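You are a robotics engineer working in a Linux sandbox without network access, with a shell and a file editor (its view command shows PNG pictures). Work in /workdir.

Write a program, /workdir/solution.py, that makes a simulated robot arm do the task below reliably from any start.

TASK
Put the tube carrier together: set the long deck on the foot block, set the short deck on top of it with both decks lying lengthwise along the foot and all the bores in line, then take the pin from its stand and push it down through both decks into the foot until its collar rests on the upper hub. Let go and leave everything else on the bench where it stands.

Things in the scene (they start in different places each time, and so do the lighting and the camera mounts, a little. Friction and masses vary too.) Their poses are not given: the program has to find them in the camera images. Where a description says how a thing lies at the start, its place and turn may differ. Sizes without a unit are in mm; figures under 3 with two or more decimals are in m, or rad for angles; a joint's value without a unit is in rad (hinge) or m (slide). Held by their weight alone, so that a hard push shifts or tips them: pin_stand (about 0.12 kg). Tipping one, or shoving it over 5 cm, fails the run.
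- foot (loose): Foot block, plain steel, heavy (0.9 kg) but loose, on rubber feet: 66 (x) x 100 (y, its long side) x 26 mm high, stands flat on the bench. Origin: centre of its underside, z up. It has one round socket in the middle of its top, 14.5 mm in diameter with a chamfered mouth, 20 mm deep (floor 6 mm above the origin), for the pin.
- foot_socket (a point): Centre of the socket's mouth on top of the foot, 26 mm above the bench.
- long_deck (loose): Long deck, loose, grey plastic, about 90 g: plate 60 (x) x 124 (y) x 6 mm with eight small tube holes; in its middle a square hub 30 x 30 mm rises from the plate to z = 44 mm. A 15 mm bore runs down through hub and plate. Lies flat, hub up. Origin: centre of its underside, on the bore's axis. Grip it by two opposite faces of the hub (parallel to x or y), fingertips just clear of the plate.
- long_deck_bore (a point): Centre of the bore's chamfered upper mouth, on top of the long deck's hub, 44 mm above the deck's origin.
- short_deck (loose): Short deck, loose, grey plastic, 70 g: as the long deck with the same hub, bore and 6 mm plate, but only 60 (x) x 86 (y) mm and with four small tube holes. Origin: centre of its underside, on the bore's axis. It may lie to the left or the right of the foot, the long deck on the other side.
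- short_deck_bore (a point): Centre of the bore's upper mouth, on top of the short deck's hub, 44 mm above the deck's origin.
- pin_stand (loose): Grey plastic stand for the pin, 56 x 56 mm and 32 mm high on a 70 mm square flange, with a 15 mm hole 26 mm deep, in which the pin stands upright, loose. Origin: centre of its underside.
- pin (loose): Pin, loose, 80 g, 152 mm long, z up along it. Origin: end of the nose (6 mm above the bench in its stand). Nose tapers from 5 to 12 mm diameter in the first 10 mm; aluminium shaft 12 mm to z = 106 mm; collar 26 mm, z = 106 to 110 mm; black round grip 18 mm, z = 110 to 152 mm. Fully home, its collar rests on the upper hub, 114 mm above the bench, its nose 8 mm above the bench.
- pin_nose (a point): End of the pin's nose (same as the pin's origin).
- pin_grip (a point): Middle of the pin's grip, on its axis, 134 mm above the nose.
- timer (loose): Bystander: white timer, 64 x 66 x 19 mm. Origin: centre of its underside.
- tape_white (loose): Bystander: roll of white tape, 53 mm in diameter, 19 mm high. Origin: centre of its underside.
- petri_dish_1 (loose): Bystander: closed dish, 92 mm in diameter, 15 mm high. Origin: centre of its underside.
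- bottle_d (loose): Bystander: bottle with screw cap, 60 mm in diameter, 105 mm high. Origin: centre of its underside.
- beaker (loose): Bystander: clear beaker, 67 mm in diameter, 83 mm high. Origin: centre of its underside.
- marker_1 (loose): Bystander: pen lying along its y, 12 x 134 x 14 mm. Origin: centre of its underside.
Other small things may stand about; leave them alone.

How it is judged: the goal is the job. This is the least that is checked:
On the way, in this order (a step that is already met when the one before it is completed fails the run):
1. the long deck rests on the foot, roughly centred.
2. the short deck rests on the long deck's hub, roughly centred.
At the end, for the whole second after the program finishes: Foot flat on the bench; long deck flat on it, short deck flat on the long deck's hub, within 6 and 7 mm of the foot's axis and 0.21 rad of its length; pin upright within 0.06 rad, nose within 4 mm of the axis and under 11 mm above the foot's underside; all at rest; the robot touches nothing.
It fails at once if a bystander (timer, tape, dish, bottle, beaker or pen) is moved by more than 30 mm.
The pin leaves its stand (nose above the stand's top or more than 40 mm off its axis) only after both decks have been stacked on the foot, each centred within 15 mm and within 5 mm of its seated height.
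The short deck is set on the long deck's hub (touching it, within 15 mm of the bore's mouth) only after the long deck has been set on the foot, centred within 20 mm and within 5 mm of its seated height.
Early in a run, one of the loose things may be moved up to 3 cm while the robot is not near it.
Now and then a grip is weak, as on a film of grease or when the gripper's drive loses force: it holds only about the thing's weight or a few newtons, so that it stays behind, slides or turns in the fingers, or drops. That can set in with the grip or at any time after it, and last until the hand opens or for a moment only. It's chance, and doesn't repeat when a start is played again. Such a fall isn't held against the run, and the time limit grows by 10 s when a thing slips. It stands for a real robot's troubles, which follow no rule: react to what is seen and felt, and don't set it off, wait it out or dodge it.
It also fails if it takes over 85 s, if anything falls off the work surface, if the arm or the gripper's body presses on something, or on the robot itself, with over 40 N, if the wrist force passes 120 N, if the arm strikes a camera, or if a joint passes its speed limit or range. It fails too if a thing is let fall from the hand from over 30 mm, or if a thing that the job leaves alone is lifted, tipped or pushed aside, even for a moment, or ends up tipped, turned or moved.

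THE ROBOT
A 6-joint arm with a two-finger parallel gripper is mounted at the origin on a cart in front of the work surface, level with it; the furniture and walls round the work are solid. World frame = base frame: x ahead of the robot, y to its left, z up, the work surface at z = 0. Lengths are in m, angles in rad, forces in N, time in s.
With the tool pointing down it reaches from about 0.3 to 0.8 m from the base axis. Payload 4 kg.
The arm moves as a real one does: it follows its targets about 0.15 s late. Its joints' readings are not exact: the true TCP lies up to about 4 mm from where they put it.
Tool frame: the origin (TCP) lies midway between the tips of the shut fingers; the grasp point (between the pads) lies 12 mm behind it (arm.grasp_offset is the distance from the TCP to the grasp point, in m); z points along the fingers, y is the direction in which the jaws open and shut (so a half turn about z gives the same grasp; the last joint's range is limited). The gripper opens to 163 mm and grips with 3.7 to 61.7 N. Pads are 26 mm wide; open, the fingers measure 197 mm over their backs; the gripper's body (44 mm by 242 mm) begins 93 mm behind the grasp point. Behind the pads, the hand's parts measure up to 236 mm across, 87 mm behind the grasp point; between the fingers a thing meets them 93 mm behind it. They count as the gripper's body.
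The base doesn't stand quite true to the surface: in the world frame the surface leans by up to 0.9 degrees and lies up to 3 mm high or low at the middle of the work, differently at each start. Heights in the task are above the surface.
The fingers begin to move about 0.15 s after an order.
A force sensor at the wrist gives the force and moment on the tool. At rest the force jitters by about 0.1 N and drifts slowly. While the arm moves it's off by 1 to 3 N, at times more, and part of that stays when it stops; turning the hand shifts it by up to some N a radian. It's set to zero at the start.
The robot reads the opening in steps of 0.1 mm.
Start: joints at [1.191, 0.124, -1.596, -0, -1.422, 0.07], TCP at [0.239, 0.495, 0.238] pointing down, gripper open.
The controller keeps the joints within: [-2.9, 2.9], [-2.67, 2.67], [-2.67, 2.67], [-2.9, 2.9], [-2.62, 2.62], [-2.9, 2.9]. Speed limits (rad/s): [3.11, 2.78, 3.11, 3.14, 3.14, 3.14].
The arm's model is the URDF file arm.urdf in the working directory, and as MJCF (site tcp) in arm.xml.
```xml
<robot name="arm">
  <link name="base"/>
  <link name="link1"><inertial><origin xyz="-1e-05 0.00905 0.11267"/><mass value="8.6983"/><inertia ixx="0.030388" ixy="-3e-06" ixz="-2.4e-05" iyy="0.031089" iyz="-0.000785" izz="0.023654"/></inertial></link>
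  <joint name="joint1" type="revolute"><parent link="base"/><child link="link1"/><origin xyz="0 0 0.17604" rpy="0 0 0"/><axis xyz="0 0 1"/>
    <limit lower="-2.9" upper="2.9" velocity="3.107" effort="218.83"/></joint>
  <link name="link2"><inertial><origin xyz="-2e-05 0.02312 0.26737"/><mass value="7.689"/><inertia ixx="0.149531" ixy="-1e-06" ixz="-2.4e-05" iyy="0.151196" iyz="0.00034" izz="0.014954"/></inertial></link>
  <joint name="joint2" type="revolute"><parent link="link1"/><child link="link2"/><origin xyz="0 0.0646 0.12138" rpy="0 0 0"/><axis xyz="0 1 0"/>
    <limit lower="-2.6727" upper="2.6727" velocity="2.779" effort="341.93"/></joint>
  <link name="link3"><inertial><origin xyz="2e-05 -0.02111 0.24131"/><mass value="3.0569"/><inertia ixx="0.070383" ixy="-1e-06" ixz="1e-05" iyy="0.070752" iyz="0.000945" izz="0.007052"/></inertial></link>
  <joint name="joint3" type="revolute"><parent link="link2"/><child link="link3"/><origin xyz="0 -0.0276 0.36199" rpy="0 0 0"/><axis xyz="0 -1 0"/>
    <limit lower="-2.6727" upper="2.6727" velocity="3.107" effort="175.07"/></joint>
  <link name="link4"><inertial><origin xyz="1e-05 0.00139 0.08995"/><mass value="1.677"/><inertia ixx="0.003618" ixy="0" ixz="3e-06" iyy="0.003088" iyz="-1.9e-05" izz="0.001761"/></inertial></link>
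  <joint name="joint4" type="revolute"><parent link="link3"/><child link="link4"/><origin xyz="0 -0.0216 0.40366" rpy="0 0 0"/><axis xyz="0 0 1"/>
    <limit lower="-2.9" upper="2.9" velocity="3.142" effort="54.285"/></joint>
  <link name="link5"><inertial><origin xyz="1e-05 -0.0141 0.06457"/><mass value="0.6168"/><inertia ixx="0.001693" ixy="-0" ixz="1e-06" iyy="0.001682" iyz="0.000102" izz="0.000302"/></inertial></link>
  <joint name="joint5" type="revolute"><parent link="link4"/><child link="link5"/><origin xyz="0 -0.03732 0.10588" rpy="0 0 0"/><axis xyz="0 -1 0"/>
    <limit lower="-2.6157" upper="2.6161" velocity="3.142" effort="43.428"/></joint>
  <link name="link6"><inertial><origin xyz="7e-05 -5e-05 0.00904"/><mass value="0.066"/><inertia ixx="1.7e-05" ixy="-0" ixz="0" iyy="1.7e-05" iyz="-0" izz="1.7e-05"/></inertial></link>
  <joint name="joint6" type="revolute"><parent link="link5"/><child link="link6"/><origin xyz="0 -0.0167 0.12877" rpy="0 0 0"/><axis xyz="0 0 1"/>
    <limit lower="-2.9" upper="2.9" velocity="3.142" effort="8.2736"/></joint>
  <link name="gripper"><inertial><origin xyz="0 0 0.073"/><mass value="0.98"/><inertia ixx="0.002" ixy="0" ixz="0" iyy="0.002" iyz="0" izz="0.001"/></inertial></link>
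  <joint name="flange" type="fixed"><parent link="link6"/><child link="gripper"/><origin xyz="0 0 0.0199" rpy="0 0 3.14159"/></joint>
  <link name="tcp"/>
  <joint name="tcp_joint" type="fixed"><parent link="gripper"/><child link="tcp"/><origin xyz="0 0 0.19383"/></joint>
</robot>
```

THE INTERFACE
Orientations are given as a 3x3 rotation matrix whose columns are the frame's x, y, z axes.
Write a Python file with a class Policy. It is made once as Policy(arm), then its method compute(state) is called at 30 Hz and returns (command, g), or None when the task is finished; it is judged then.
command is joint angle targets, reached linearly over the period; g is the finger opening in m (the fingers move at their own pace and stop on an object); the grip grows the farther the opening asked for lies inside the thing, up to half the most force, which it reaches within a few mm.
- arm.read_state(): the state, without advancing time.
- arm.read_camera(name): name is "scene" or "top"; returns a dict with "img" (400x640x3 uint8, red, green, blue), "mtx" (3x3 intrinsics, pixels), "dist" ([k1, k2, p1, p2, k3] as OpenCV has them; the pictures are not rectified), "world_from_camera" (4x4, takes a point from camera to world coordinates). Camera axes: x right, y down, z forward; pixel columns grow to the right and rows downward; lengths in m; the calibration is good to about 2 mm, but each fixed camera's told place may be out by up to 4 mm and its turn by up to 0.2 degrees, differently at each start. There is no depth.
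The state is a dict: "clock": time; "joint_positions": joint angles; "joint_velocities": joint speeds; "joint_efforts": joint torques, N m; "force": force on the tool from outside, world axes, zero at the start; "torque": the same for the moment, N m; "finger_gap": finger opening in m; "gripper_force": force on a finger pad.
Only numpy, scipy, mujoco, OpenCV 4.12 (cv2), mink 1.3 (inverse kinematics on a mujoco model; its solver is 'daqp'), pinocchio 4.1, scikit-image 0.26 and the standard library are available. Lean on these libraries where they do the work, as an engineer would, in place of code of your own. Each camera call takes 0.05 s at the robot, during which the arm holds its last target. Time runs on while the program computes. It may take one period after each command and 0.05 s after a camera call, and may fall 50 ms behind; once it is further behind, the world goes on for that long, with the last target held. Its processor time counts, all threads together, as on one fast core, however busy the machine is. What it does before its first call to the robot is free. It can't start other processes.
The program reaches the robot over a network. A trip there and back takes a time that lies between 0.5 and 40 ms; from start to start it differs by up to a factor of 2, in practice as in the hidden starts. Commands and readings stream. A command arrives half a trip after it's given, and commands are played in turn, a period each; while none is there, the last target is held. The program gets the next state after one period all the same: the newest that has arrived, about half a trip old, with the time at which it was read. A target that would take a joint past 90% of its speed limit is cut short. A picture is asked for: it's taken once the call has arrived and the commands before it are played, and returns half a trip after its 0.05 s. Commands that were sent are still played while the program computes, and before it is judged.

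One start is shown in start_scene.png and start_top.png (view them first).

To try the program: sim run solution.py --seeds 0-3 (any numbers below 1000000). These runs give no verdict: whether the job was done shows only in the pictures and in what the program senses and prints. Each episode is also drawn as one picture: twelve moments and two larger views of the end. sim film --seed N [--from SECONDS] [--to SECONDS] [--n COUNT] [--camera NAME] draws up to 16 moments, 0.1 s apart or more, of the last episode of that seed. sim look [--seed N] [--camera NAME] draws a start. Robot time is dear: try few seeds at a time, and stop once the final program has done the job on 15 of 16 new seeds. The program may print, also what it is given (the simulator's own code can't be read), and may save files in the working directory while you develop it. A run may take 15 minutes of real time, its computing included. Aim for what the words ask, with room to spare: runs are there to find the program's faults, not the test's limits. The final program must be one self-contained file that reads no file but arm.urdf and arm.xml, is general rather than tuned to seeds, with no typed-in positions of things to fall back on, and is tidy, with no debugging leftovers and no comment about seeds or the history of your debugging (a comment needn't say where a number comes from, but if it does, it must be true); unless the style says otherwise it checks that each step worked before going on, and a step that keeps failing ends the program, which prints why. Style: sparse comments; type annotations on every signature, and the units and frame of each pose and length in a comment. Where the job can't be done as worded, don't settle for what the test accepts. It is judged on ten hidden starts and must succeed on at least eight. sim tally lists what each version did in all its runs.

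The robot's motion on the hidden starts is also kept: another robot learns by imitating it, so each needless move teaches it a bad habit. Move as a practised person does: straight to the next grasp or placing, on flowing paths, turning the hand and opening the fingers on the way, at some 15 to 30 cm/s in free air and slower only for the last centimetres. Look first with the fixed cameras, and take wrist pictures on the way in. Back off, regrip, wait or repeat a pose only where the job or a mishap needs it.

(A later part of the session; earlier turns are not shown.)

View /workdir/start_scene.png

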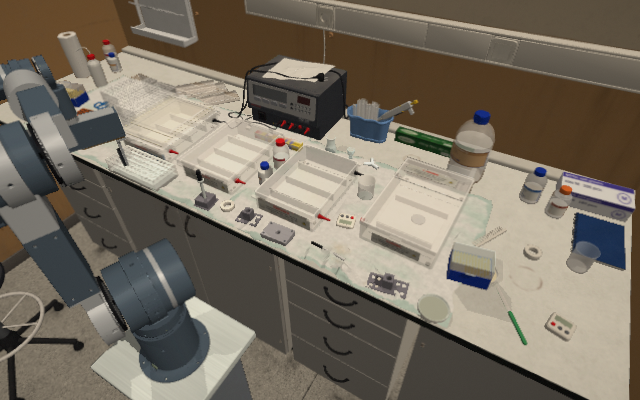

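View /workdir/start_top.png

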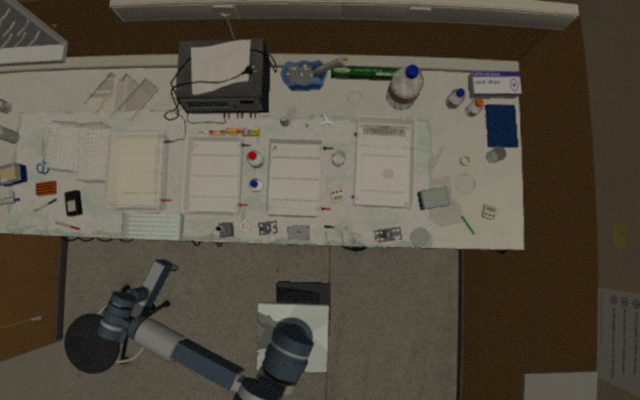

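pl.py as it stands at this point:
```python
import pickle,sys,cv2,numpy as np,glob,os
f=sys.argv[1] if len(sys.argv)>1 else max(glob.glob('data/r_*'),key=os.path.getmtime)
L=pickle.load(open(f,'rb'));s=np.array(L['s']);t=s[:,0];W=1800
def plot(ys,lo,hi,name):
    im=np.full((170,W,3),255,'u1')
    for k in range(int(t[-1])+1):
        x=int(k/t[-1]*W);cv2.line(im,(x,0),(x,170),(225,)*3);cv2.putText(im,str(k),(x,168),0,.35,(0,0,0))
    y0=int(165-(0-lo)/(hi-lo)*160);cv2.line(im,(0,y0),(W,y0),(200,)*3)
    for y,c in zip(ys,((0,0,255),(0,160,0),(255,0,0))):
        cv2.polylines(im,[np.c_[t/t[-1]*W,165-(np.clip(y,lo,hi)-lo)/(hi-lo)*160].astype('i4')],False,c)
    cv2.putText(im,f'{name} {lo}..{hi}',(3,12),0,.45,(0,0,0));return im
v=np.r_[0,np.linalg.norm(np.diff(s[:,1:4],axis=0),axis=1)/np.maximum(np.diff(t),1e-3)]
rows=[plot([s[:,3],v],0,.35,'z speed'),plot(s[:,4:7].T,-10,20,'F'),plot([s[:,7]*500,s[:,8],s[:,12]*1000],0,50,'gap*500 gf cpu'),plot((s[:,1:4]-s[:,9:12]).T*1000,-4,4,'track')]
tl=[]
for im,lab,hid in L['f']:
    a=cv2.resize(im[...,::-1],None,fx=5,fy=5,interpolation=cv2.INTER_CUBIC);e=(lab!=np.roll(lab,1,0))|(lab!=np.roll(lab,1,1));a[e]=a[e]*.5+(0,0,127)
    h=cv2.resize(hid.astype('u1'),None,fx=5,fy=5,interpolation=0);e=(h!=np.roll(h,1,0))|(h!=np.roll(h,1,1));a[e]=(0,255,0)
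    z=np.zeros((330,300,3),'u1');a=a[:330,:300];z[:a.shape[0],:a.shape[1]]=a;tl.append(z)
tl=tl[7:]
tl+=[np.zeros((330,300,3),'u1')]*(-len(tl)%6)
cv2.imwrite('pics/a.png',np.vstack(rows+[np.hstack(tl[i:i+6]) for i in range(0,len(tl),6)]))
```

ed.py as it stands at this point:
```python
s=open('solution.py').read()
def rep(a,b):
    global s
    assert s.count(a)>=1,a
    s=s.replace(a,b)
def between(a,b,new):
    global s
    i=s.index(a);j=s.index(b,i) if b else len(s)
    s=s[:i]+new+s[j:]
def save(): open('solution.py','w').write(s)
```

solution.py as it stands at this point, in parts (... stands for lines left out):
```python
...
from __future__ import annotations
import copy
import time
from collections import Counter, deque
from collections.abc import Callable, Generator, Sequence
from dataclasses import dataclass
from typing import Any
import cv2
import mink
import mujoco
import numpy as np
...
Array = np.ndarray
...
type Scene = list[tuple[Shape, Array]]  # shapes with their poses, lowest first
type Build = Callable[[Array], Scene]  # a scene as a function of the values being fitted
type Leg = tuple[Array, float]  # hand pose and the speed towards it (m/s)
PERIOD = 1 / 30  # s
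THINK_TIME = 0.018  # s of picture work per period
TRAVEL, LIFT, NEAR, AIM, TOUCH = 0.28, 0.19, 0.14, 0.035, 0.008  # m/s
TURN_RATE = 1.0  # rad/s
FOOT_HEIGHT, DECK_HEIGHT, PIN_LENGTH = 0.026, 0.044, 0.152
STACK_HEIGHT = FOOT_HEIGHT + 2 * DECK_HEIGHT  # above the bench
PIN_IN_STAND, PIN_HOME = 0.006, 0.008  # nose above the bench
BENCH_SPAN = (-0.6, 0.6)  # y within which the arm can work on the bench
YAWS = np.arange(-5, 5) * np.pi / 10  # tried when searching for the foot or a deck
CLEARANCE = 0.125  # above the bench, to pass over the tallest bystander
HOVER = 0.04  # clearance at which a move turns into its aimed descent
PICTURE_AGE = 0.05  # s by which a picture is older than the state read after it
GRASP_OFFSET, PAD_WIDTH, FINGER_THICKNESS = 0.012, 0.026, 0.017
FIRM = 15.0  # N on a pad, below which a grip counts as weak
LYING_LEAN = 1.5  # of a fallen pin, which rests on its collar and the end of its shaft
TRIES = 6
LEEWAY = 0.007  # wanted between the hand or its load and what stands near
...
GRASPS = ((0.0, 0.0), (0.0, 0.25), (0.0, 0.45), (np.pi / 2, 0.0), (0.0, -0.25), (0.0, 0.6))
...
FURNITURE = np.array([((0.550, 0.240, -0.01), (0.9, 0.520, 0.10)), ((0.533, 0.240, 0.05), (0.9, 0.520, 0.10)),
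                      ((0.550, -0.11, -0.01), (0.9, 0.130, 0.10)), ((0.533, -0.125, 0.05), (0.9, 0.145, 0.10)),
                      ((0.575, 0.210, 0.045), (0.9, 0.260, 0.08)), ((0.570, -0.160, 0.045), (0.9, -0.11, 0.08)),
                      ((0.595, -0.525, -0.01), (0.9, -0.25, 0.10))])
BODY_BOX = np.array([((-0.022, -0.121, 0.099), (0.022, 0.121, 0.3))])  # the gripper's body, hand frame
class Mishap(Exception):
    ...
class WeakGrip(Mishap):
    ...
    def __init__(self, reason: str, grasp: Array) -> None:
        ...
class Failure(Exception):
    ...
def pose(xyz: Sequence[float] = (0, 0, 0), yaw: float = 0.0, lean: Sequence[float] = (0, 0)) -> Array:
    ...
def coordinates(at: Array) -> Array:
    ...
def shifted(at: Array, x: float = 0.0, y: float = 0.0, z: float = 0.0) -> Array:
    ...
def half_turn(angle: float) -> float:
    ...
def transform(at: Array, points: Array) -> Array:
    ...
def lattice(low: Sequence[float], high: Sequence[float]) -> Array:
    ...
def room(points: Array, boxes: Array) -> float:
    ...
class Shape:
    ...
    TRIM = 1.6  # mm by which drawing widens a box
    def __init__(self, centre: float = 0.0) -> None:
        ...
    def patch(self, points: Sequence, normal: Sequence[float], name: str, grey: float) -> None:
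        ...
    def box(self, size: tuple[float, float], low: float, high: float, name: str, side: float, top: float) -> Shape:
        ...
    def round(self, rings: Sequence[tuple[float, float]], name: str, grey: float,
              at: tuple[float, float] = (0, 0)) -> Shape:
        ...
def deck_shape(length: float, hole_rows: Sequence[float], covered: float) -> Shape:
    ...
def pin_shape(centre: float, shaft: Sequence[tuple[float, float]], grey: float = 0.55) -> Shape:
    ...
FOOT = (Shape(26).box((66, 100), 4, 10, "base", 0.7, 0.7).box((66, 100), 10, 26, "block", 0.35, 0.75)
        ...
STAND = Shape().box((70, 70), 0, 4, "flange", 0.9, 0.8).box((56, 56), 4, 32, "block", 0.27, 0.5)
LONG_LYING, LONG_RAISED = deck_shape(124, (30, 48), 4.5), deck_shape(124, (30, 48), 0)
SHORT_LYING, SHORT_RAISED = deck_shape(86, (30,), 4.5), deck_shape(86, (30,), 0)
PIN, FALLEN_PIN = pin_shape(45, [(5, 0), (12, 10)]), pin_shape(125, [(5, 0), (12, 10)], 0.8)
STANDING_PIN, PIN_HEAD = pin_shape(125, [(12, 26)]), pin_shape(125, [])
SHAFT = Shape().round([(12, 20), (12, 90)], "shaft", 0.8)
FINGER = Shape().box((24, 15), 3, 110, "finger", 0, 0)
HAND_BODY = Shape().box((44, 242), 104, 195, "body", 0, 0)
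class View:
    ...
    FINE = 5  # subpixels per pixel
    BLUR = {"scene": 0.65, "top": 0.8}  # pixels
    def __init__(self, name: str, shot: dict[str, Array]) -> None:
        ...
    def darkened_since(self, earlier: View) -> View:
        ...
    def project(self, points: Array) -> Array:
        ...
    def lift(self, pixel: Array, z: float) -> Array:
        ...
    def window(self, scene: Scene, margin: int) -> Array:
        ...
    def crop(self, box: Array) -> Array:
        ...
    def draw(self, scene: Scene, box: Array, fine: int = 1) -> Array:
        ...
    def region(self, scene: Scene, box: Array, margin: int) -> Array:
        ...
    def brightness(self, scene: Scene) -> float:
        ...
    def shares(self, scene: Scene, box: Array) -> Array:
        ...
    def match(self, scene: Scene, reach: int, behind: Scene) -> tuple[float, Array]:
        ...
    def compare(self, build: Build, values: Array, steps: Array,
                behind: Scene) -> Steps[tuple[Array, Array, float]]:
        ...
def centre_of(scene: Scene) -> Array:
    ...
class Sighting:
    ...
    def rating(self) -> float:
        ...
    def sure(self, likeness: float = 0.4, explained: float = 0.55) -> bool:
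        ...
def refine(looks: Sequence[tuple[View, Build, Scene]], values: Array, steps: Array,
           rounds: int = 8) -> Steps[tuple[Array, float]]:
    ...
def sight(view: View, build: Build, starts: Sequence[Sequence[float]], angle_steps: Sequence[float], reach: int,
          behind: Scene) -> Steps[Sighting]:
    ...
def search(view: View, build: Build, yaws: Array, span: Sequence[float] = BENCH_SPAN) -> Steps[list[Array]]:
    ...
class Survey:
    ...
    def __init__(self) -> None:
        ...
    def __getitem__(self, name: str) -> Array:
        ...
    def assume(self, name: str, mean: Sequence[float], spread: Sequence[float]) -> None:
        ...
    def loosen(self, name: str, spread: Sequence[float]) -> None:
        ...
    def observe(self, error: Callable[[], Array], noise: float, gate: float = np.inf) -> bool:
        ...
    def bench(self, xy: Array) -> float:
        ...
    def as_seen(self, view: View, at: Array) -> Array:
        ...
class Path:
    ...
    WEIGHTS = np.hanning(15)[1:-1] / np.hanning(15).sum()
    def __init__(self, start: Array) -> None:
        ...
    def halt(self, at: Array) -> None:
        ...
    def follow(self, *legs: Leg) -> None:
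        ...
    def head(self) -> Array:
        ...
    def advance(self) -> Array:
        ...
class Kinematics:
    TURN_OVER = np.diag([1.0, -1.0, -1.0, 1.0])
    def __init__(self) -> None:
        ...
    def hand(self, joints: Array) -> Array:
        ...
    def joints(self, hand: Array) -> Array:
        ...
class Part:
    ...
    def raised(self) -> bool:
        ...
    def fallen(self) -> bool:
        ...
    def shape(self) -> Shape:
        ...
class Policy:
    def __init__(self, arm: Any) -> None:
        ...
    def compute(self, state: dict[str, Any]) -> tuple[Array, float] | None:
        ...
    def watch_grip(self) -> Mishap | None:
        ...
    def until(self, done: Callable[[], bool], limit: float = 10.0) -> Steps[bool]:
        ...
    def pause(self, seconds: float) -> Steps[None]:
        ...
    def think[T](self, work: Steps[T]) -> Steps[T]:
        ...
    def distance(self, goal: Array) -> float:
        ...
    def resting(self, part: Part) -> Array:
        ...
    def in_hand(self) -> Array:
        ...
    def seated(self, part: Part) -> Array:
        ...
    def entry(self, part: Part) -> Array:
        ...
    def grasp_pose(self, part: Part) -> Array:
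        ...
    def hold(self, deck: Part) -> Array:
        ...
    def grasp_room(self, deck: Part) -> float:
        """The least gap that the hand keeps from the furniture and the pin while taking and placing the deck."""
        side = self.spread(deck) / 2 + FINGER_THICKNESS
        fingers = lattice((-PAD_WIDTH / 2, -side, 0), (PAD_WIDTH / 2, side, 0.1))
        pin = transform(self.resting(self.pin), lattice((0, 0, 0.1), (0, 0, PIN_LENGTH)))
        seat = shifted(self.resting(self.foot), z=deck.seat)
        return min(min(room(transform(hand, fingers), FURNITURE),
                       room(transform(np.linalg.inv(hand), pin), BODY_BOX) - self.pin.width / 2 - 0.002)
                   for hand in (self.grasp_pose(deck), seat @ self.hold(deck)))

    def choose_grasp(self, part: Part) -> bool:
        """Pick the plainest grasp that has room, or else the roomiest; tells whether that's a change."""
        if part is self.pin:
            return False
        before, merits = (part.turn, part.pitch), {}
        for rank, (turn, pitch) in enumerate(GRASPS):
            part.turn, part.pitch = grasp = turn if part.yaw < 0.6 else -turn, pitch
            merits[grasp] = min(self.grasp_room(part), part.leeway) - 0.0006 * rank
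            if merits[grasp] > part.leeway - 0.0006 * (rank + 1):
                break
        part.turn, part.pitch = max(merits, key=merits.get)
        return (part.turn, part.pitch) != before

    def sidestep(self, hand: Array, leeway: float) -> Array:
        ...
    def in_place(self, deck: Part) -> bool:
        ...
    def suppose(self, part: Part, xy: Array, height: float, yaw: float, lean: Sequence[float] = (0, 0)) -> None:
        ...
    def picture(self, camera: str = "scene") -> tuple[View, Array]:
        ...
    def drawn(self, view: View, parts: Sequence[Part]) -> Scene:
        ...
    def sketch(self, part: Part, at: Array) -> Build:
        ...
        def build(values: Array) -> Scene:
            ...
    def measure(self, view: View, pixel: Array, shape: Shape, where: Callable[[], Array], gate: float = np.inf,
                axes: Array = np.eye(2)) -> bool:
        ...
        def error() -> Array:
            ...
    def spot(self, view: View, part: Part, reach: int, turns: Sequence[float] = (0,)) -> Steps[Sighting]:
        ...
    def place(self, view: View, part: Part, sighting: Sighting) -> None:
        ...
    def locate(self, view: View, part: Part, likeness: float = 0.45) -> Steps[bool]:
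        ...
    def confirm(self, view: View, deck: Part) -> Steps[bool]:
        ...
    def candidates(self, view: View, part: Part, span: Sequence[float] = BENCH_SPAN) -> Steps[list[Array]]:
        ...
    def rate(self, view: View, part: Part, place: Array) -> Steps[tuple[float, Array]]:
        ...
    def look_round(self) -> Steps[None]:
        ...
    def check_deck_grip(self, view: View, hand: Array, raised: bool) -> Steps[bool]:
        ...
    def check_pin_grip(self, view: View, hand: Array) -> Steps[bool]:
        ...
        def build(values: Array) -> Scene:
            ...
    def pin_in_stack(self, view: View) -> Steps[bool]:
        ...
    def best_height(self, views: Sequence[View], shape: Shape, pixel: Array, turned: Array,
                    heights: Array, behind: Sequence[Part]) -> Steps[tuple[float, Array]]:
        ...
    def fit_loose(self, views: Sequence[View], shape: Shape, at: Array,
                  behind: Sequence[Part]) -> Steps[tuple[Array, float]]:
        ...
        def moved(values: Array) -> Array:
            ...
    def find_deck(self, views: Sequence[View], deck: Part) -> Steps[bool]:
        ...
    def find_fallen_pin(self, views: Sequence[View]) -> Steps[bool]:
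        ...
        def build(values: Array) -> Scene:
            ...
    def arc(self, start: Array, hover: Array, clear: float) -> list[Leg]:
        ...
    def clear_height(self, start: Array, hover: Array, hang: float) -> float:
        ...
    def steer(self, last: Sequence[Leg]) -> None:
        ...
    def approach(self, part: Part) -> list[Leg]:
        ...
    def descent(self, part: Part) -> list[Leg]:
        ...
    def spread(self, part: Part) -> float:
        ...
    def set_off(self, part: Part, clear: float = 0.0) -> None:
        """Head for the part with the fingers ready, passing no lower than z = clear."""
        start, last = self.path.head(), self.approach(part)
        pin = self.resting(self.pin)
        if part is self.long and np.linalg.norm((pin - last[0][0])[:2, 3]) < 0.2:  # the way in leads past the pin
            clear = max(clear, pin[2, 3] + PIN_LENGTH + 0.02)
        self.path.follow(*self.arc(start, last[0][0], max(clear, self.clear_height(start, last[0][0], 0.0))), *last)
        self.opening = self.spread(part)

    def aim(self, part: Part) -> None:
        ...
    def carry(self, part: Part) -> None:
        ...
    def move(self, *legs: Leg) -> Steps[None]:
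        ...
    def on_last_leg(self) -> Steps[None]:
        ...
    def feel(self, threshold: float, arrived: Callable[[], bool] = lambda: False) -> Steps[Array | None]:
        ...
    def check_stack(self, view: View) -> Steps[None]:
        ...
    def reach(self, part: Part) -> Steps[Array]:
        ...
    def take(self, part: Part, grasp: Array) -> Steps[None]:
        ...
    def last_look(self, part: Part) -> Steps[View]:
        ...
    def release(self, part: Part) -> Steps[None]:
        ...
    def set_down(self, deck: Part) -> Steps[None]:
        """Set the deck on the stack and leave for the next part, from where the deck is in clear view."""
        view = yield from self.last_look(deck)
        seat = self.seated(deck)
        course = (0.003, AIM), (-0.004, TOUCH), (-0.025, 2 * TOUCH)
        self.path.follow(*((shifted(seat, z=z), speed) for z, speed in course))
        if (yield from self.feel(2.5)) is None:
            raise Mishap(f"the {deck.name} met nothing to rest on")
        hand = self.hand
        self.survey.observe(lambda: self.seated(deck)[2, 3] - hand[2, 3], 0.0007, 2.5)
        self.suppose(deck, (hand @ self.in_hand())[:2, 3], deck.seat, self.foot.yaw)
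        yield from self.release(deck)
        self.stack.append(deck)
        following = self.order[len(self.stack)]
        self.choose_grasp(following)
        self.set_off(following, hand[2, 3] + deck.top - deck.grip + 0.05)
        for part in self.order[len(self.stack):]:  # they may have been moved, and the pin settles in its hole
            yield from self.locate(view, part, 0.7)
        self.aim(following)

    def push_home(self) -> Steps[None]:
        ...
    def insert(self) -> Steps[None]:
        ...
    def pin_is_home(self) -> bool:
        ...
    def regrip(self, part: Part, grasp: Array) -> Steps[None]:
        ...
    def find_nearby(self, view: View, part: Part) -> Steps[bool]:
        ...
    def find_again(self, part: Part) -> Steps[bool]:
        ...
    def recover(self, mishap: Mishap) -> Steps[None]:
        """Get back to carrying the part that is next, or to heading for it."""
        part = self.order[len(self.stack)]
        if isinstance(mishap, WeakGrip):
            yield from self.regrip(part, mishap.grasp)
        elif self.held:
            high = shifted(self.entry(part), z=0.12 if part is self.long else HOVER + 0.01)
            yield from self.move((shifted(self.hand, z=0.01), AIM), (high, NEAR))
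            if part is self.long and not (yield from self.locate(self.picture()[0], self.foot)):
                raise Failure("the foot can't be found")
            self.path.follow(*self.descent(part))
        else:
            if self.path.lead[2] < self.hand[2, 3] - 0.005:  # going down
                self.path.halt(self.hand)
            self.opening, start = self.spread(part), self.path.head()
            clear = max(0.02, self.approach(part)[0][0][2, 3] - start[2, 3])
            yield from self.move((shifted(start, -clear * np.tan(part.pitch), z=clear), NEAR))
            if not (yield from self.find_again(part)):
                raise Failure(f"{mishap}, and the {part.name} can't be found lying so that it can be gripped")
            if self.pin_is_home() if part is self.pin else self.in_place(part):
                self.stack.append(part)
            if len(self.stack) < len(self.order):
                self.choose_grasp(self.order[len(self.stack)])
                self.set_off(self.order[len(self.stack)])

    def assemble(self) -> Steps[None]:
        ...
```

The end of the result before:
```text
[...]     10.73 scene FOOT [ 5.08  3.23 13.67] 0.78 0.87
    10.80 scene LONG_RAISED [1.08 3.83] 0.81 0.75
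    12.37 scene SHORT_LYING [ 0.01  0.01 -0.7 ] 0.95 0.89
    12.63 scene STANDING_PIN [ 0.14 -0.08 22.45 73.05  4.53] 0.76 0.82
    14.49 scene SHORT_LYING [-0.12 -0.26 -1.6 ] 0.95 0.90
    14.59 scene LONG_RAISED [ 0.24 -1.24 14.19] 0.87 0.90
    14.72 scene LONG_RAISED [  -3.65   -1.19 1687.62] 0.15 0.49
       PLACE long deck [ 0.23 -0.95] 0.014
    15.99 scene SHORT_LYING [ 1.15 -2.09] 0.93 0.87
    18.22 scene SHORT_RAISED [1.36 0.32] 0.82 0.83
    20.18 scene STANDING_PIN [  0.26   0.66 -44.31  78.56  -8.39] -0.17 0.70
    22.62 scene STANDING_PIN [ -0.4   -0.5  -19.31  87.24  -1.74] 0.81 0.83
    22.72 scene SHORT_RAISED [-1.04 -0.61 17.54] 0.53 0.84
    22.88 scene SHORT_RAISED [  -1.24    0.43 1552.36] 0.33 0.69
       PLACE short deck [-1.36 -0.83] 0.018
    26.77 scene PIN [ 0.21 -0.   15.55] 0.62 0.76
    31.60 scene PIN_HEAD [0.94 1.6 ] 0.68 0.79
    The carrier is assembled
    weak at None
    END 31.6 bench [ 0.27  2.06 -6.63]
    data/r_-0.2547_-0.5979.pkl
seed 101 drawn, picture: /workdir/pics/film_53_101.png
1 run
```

```bash
cd /workdir && python pl.py data/r_-0.2572_-0.6211.pkl; python - <<'E'
import pickle,numpy as np
np.set_printoptions(suppress=True,precision=3,linewidth=150)
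s=np.array(pickle.load(open('data/r_-0.2572_-0.6211.pkl','rb'))['s'])
k=np.linalg.norm(s[:,4:7],axis=1)>7;print(s[k][::2,:9])
E
```

View /workdir/pics/film_52_117.png

View /workdir/pics/a.png

```text
[[ 10.325   0.534  -0.191   0.04   -5.731   1.543  16.17    0.03   30.85 ]
 [ 10.392   0.534  -0.191   0.04   -7.81    1.969  14.515   0.03   30.849]
 [ 14.492   0.54    0.181   0.017   9.352  -4.977  -4.34    0.039   5.287]
 [ 14.85    0.542   0.18    0.017   8.124   0.352   0.103   0.031  30.912]
 [ 14.917   0.542   0.179   0.018  15.813  -8.76  -13.997   0.031  31.123]
 [ 14.983   0.541   0.179   0.02   23.034 -17.611 -22.71    0.031  30.905]
 [ 15.05    0.54    0.178   0.024  27.551 -21.618 -25.764   0.031  30.615]
 [ 15.117   0.538   0.177   0.03   10.075  -3.194 -10.987   0.031  30.562]
 [ 18.383   0.537  -0.191   0.088  -1.249  -1.716  12.233   0.03   30.762]
 [ 18.45    0.537  -0.192   0.088  -1.978  -3.384  10.967   0.03   30.773]
 [ 31.2     0.534  -0.191   0.115  -1.297  -0.117   7.667   0.018   8.633]]
```

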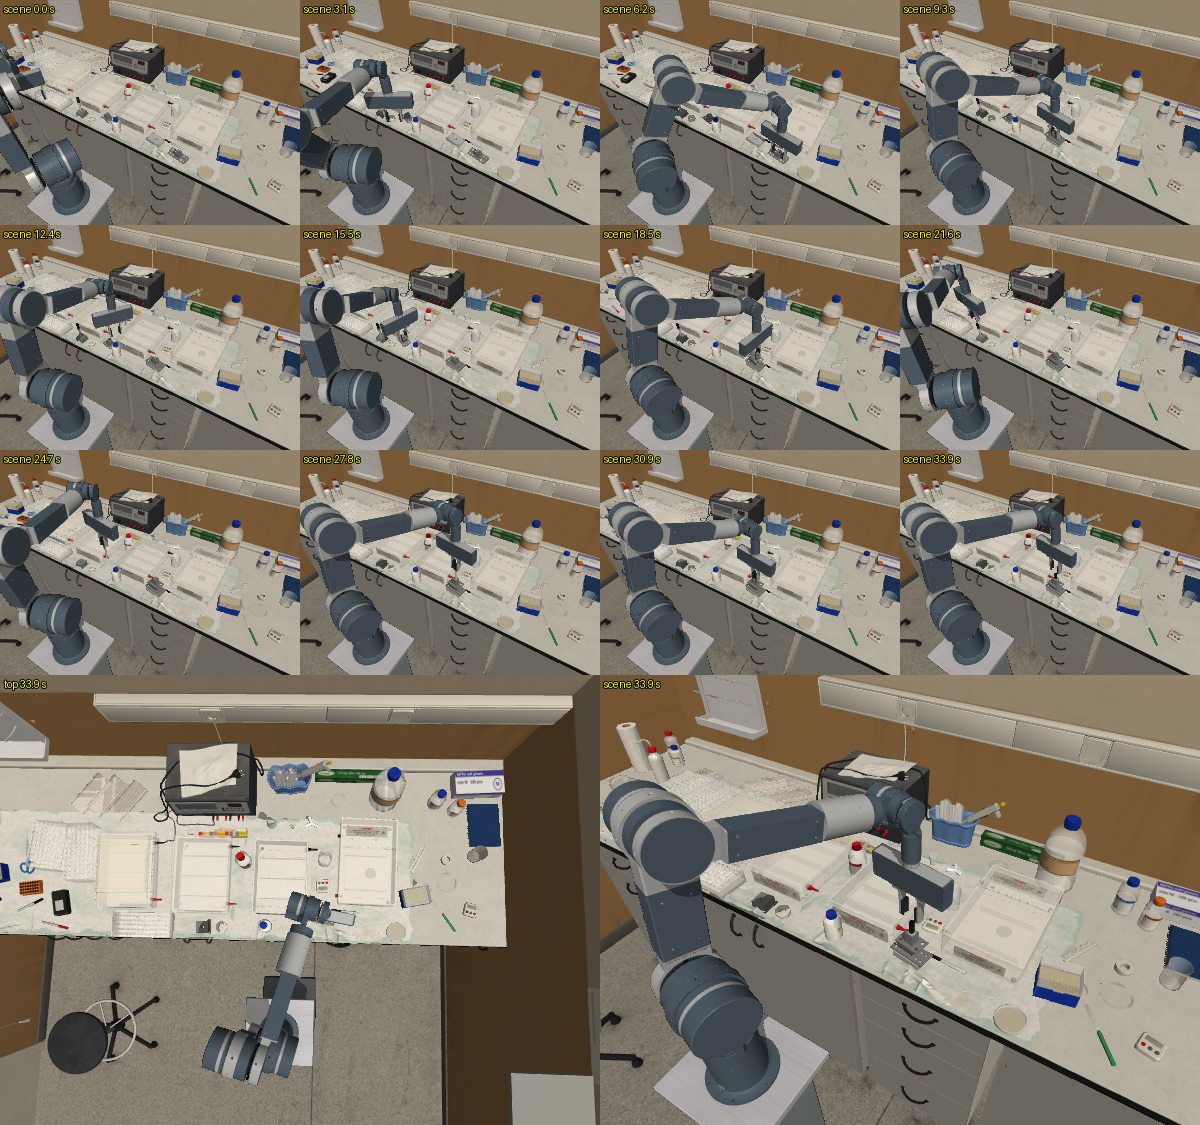

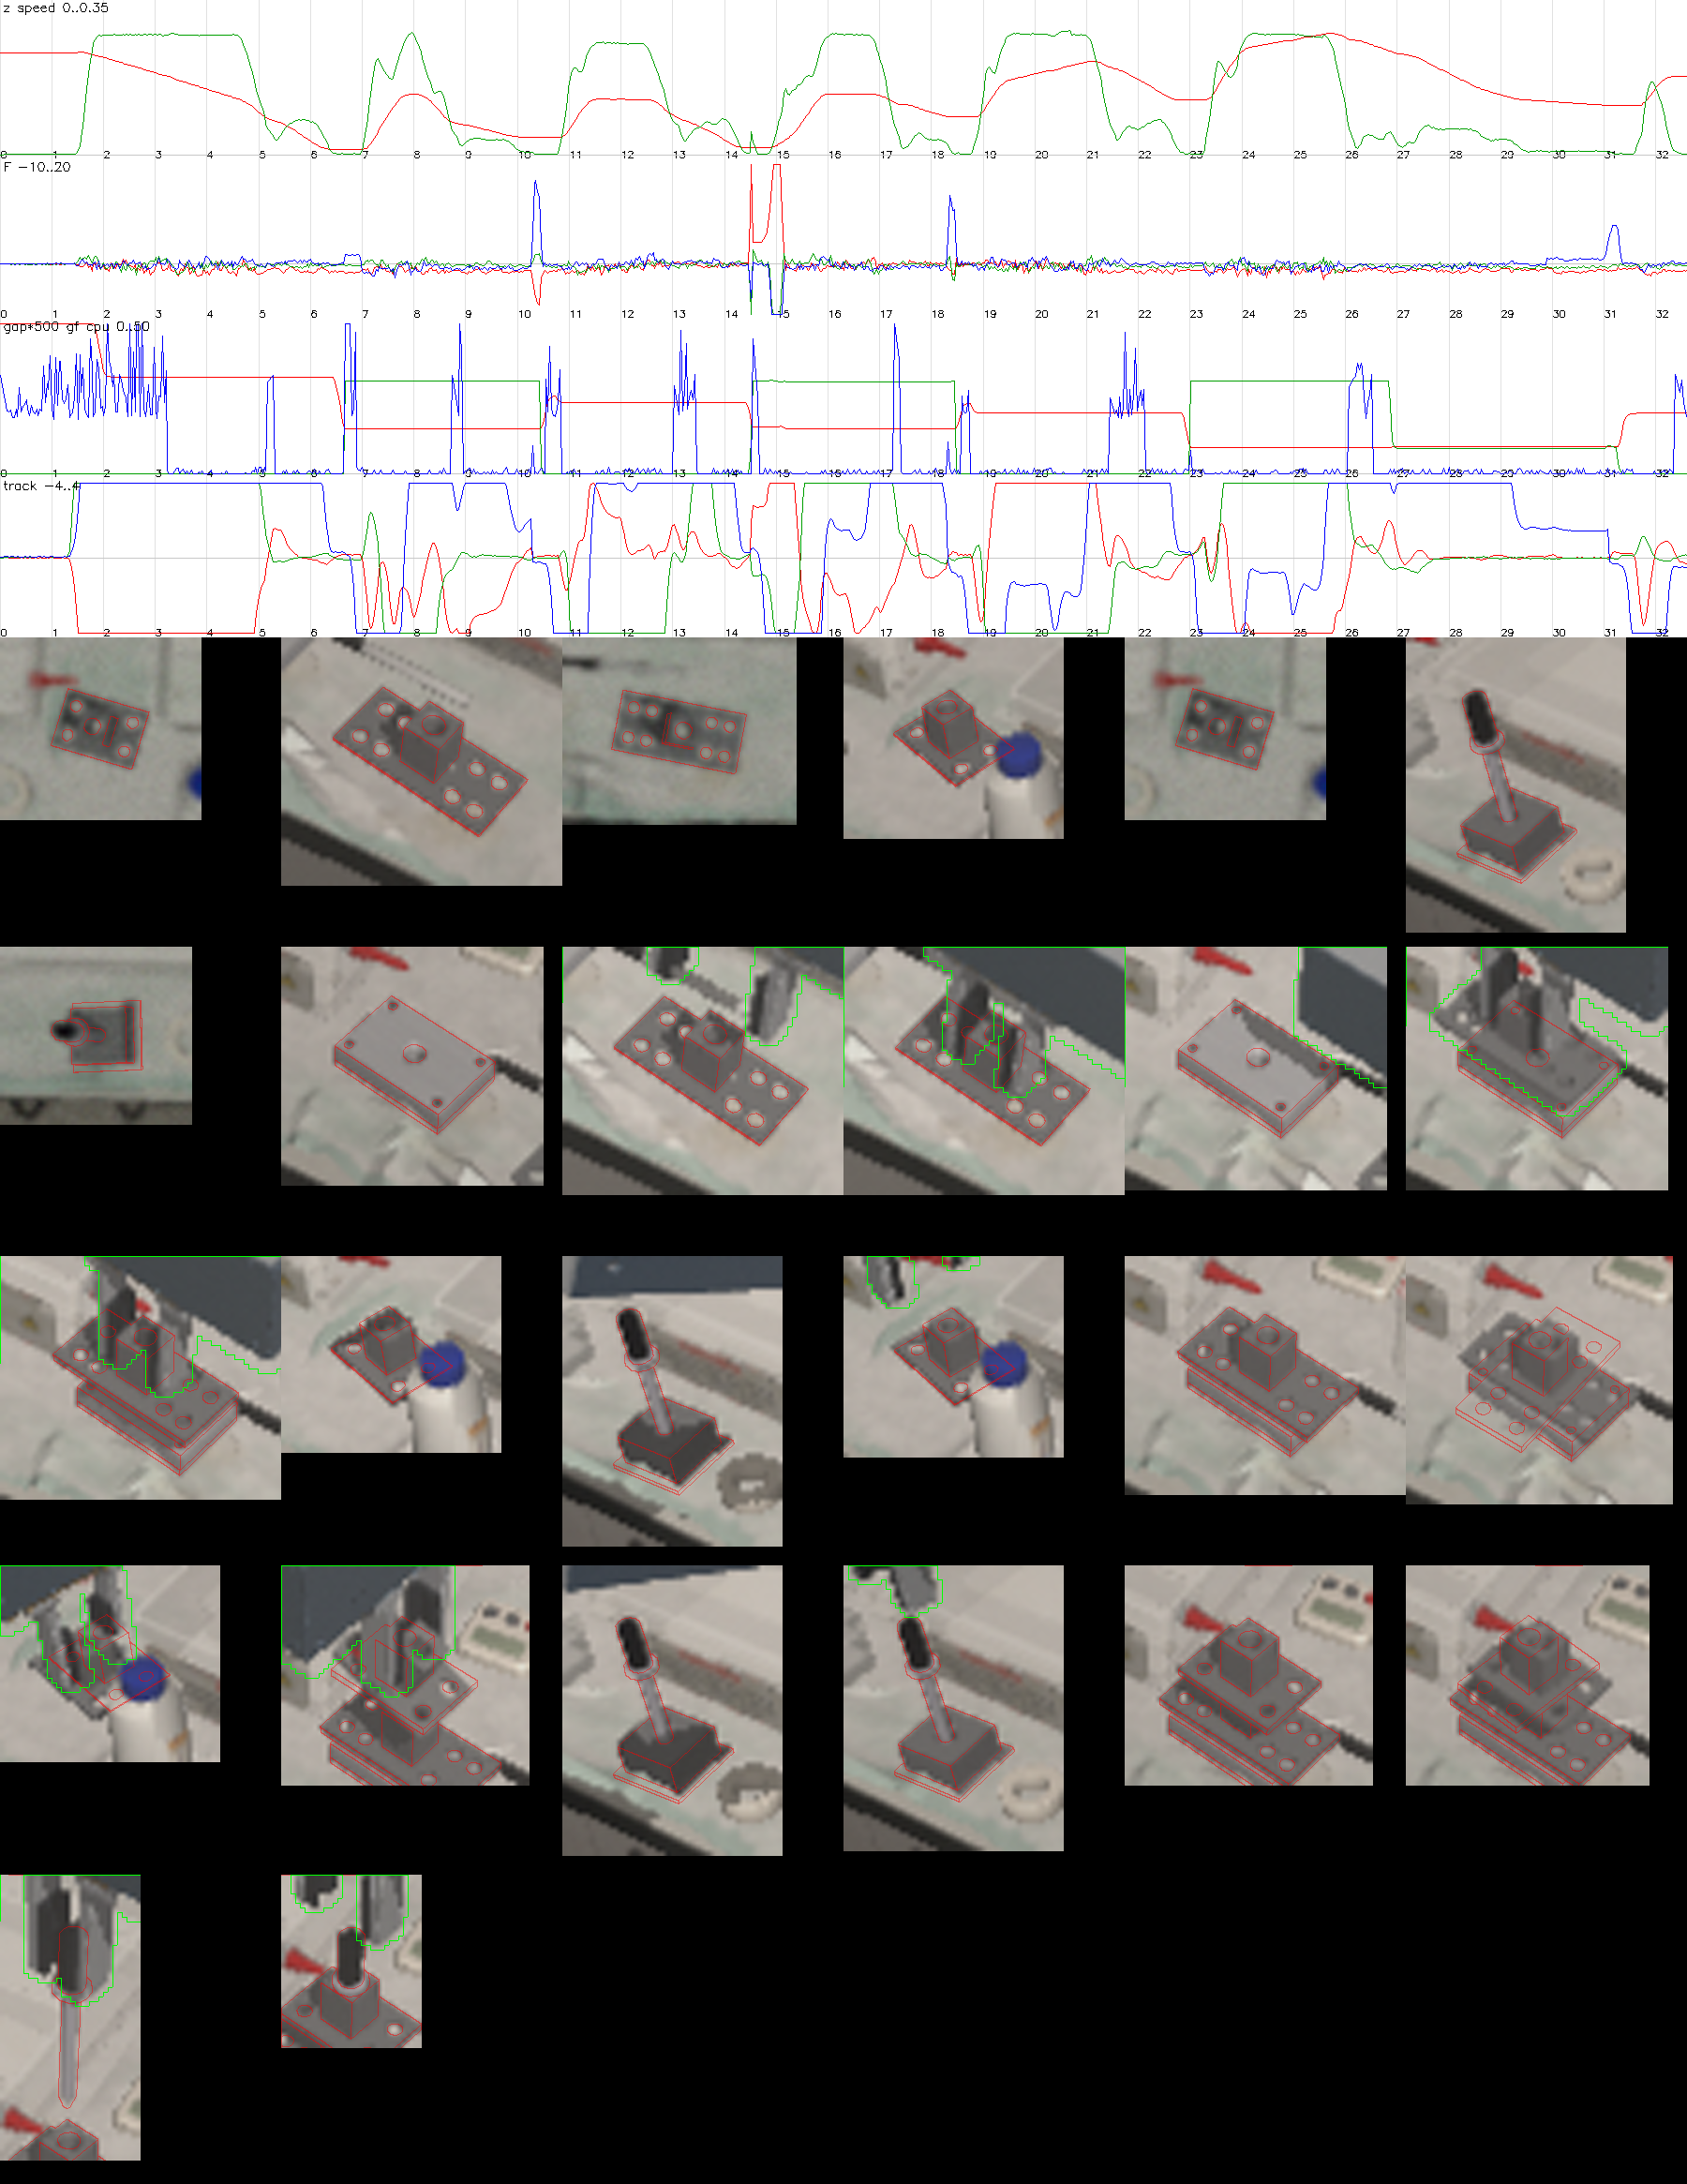

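```bash
cd /workdir && cat > e3.py <<'E'
from ed import *
between('''        seat = shifted(self.resting(self.foot), z=deck.seat)
''','''    def choose_grasp''','''        hands = [self.grasp_pose(deck)]
        if self.foot.name in self.survey.slots:
            hands.append(shifted(self.resting(self.foot), z=deck.seat) @ self.hold(deck))
        return min(min(room(transform(hand, fingers), FURNITURE),
                       room(transform(np.linalg.inv(hand), pin), BODY_BOX) - self.pin.width / 2 - 0.002)
                   for hand in hands)

''')
rep('''        self.choose_grasp(following)
''','')
rep('''                self.choose_grasp(self.order[len(self.stack)])
''','')
rep('''no lower than z = clear."""
''','''no lower than z = clear."""
        self.choose_grasp(part)
''')
save()
E
python e3.py; python - <<'E'
import ast,re
src=open('/workdir/solution.py').read();t=ast.parse(src)
for n in ast.walk(t):
    if isinstance(n,ast.FunctionDef):
        if n.returns is None or any(a.annotation is None and a.arg!='self' for a in n.args.args): print('ann',n.name)
        if len(re.findall(r'\b'+n.name+r'\b',src))<2: print('unused',n.name)
for w in set(re.findall(r'\b[A-Z][A-Z_]{2,}\b',src)):
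    if len(re.findall(r'\b'+w+r'\b',src))<2: print(w)
E
sed -i '/make_room/d; /TURN/d' t12.py; python t12.py | cut -c1-100 | grep -c ok; sim run solution.py --seeds 2000-2003
```

```text
unused __getitem__
unused compute
TM_CCORR
INTER_AREA
35
seed 2000: ran (29.11 s)
  peaks (forces smoothed over 0.04 s; joint_speed as a share of its limit): {'wrist_N': 28.86, 'joint_speed': 0.26}
  printed:
    The short deck can't be made out in the hand; going by feel
    The carrier is assembled
seed 2001: ran (36.2 s)
  peaks (forces smoothed over 0.04 s; joint_speed as a share of its limit): {'wrist_N': 45.88, 'joint_speed': 0.52}
  printed:
    Trying again: the grip on the long deck is weak
    Trying again: the long deck slipped out of the hand
    Trying again: the fingers missed the long deck
    Trying again: the fingers missed the long deck
    Trying again: the fingers missed the long deck
    Stopped: the fingers missed the long deck, at the last of 6 tries
seed 2002: stopped at 30.52 s: the program stopped with an error, or used up its computing time (30.52 s)
  peaks (forces smoothed over 0.04 s; joint_speed as a share of its limit): {'wrist_N': 67.48, 'joint_speed': 0.24}
  printed:
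    Traceback (most recent call last):
      File "/workdir/solution.py", line 545, in compute
        next(self.script)
        ~~~~^^^^^^^^^^^^^
      File "/workdir/solution.py", line 1222, in assemble
        yield from self.recover(mishap)
      File "/workdir/solution.py", line 1207, in recover
        if not (yield from self.find_again(part)):
                ^^^^^^^^^^^^^^^^^^^^^^^^^^^^^^^^
      File "/workdir/solution.py", line 1187, in find_again
        return (yield from self.think(self.find_deck(views, part)))
                ^^^^^^^^^^^^^^^^^^^^^^^^^^^^^^^^^^^^^^^^^^^^^^^^^^
      File "/workdir/solution.py", line 586, in think
        next(work)
        ~~~~^^^^^^
      File "/workdir/solution.py", line 878, in find_deck
        for place in (yield from self.candidates(scene, deck))
                      ^^^^^^^^^^^^^^^^^^^^^^^^^^^^^^^^^^^^^^^
      File "/workdir/solution.py", line 740, in candidates
        return (yield from self.think(search(view, self.sketch(part, at), yaws, span)))
                ^^^^^^^^^^^^^^^^^^^^^^^^^^^^^^^^^^^^^^^^^^^^^^^^^^^^^^^^^^^^^^^^^^^^^^
      File "/workdir/solution.py", line 586, in think
        next(work)
        ~~~~^^^^^^
      File "/workdir/solution.py", line 363, in search
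        likeness, shift = view.match(build(np.array([0.5, y, yaw])), 32, [])
                                     ~~~~~^^^^^^^^^^^^^^^^^^^^^^^^^
      File "/workdir/solution.py", line 693, in build
        if part.shape is not STANDING_PIN:
           ^^^^^^^^^^
      File "/workdir/solution.py", line 510, in shape
        return self.shapes[self.raised]
               ~~~~~~~~~~~^^^^^^^^^^^^^
    TypeError: tuple indices must be integers or slices, not numpy.bool
    Trying again: the grip on the short deck is weak
    Trying again: the short deck isn't in its place
    Trying again: the fingers met something on the way to the short deck
seed 2003: ran (36.81 s)
  peaks (forces smoothed over 0.04 s; joint_speed as a share of its limit): {'wrist_N': 16.48, 'joint_speed': 0.34}
  printed:
    The pin is stopped 105 mm short
    The pin is stopped 106 mm short
    The pin is stopped 106 mm short
    The pin is stopped 105 mm short
    The carrier is assembled
seed 2000 drawn, picture: /workdir/pics/film_57_2000.png
seed 2001 drawn, picture: /workdir/pics/film_57_2001.png
seed 2002 drawn, picture: /workdir/pics/film_57_2002.png
seed 2003 drawn, picture: /workdir/pics/film_57_2003.png
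4 run
```

View /workdir/pics/film_57_2001.png

View /workdir/pics/film_57_2002.png

```bash
cd /workdir && sim film --seed 2001 --from 5 --to 14 --n 16; sim film --seed 2002 --from 11 --to 20 --n 16; sim film --help
```

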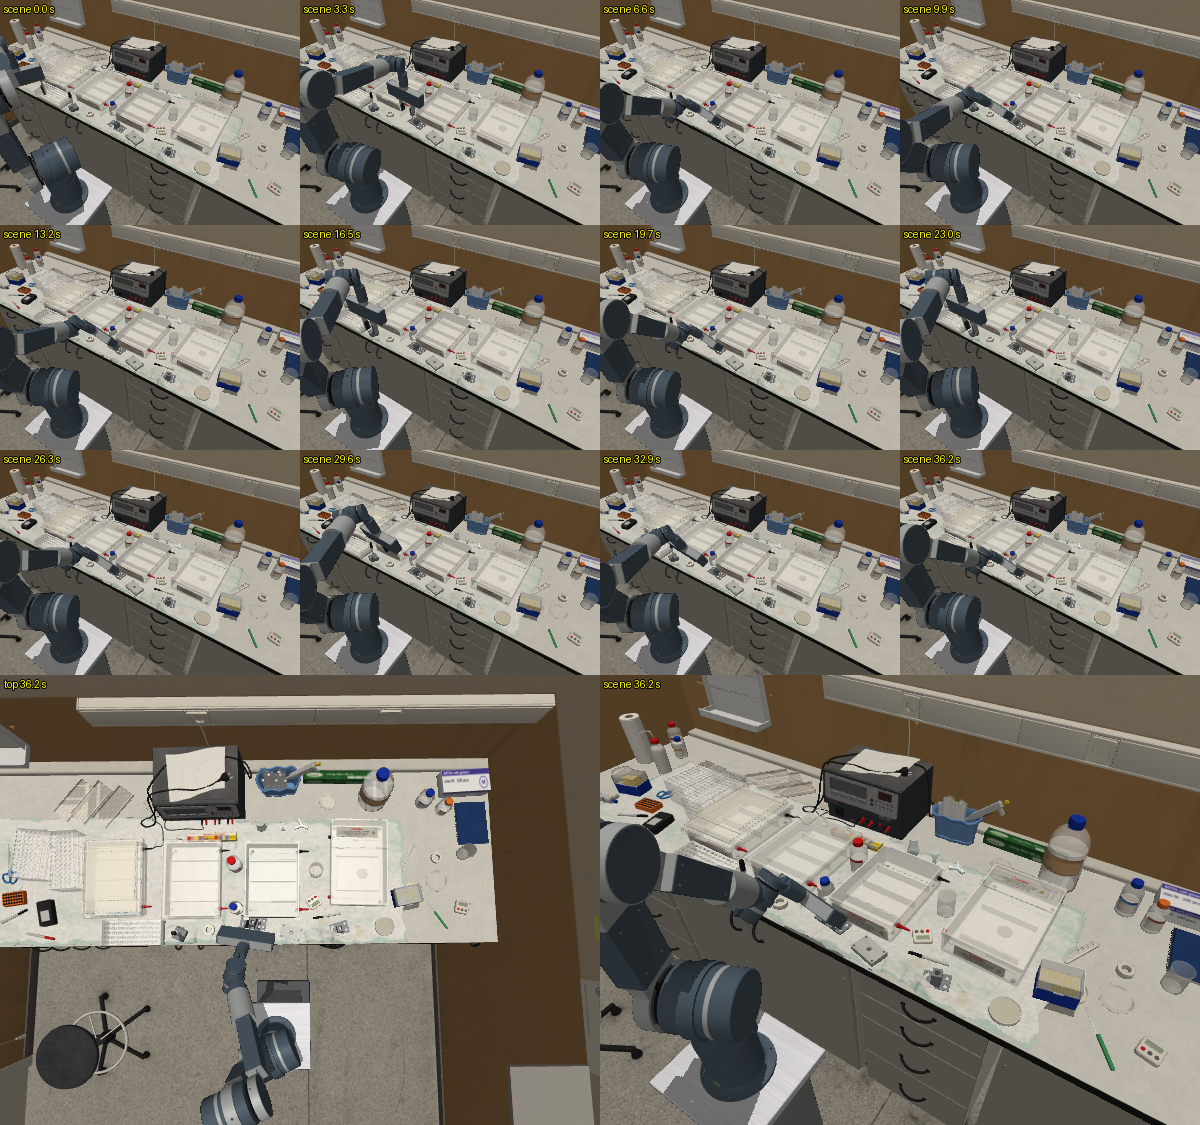

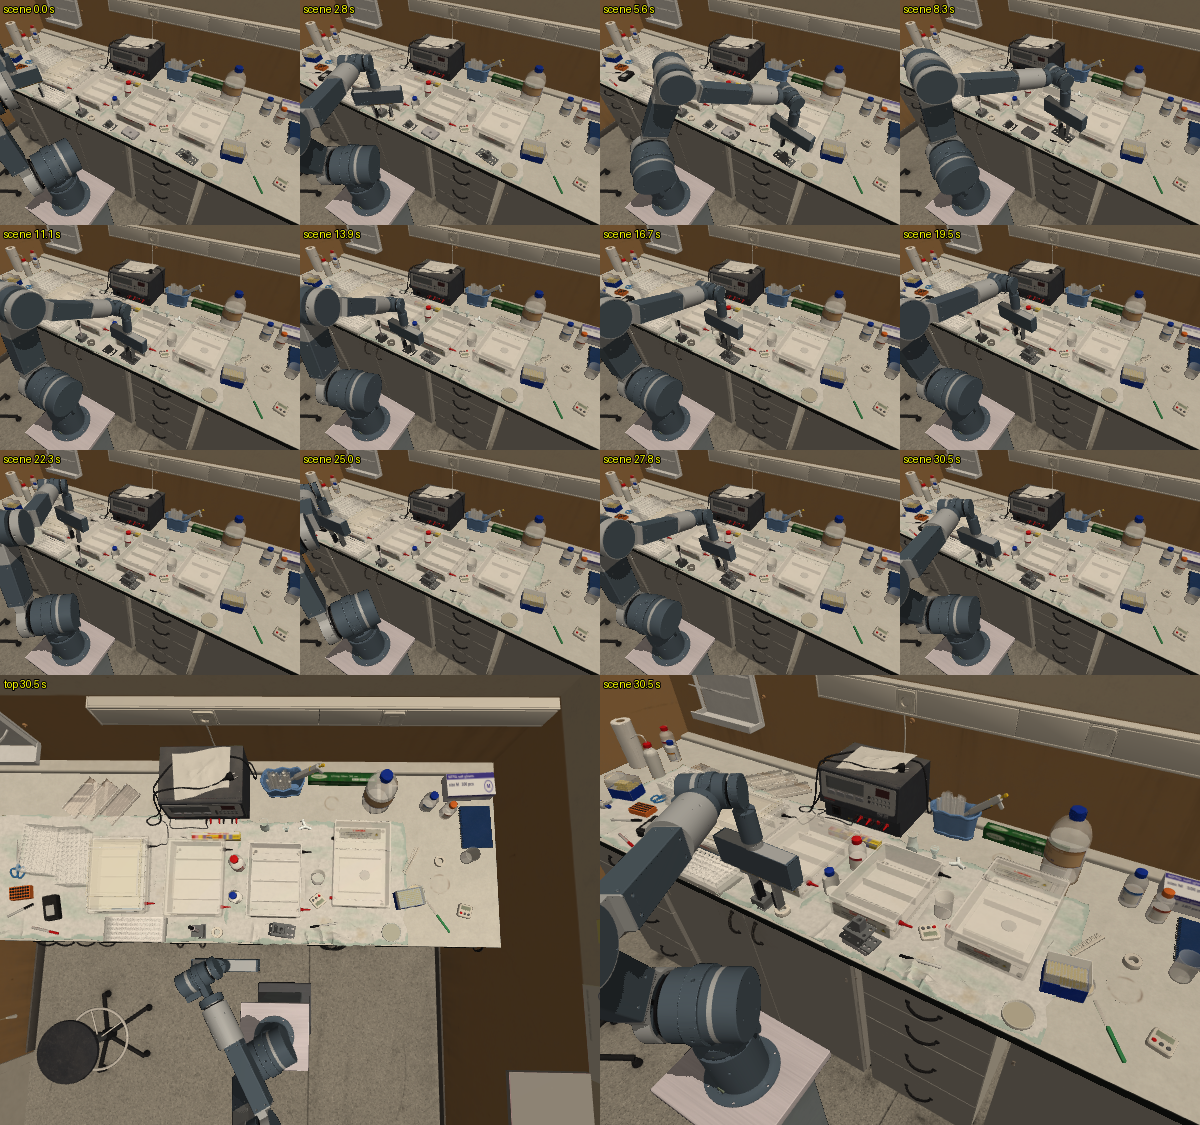

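```text
picture: /workdir/pics/part_3_2001.png
picture: /workdir/pics/part_4_2002.png
usage: sim film [-h] [--seed SEED] [--from START] [--to STOP] [--n N]
                [--camera CAMERA]

options:
  -h, --help       show this help message and exit
  --seed SEED
  --from START
  --to STOP
  --n N
  --camera CAMERA
```

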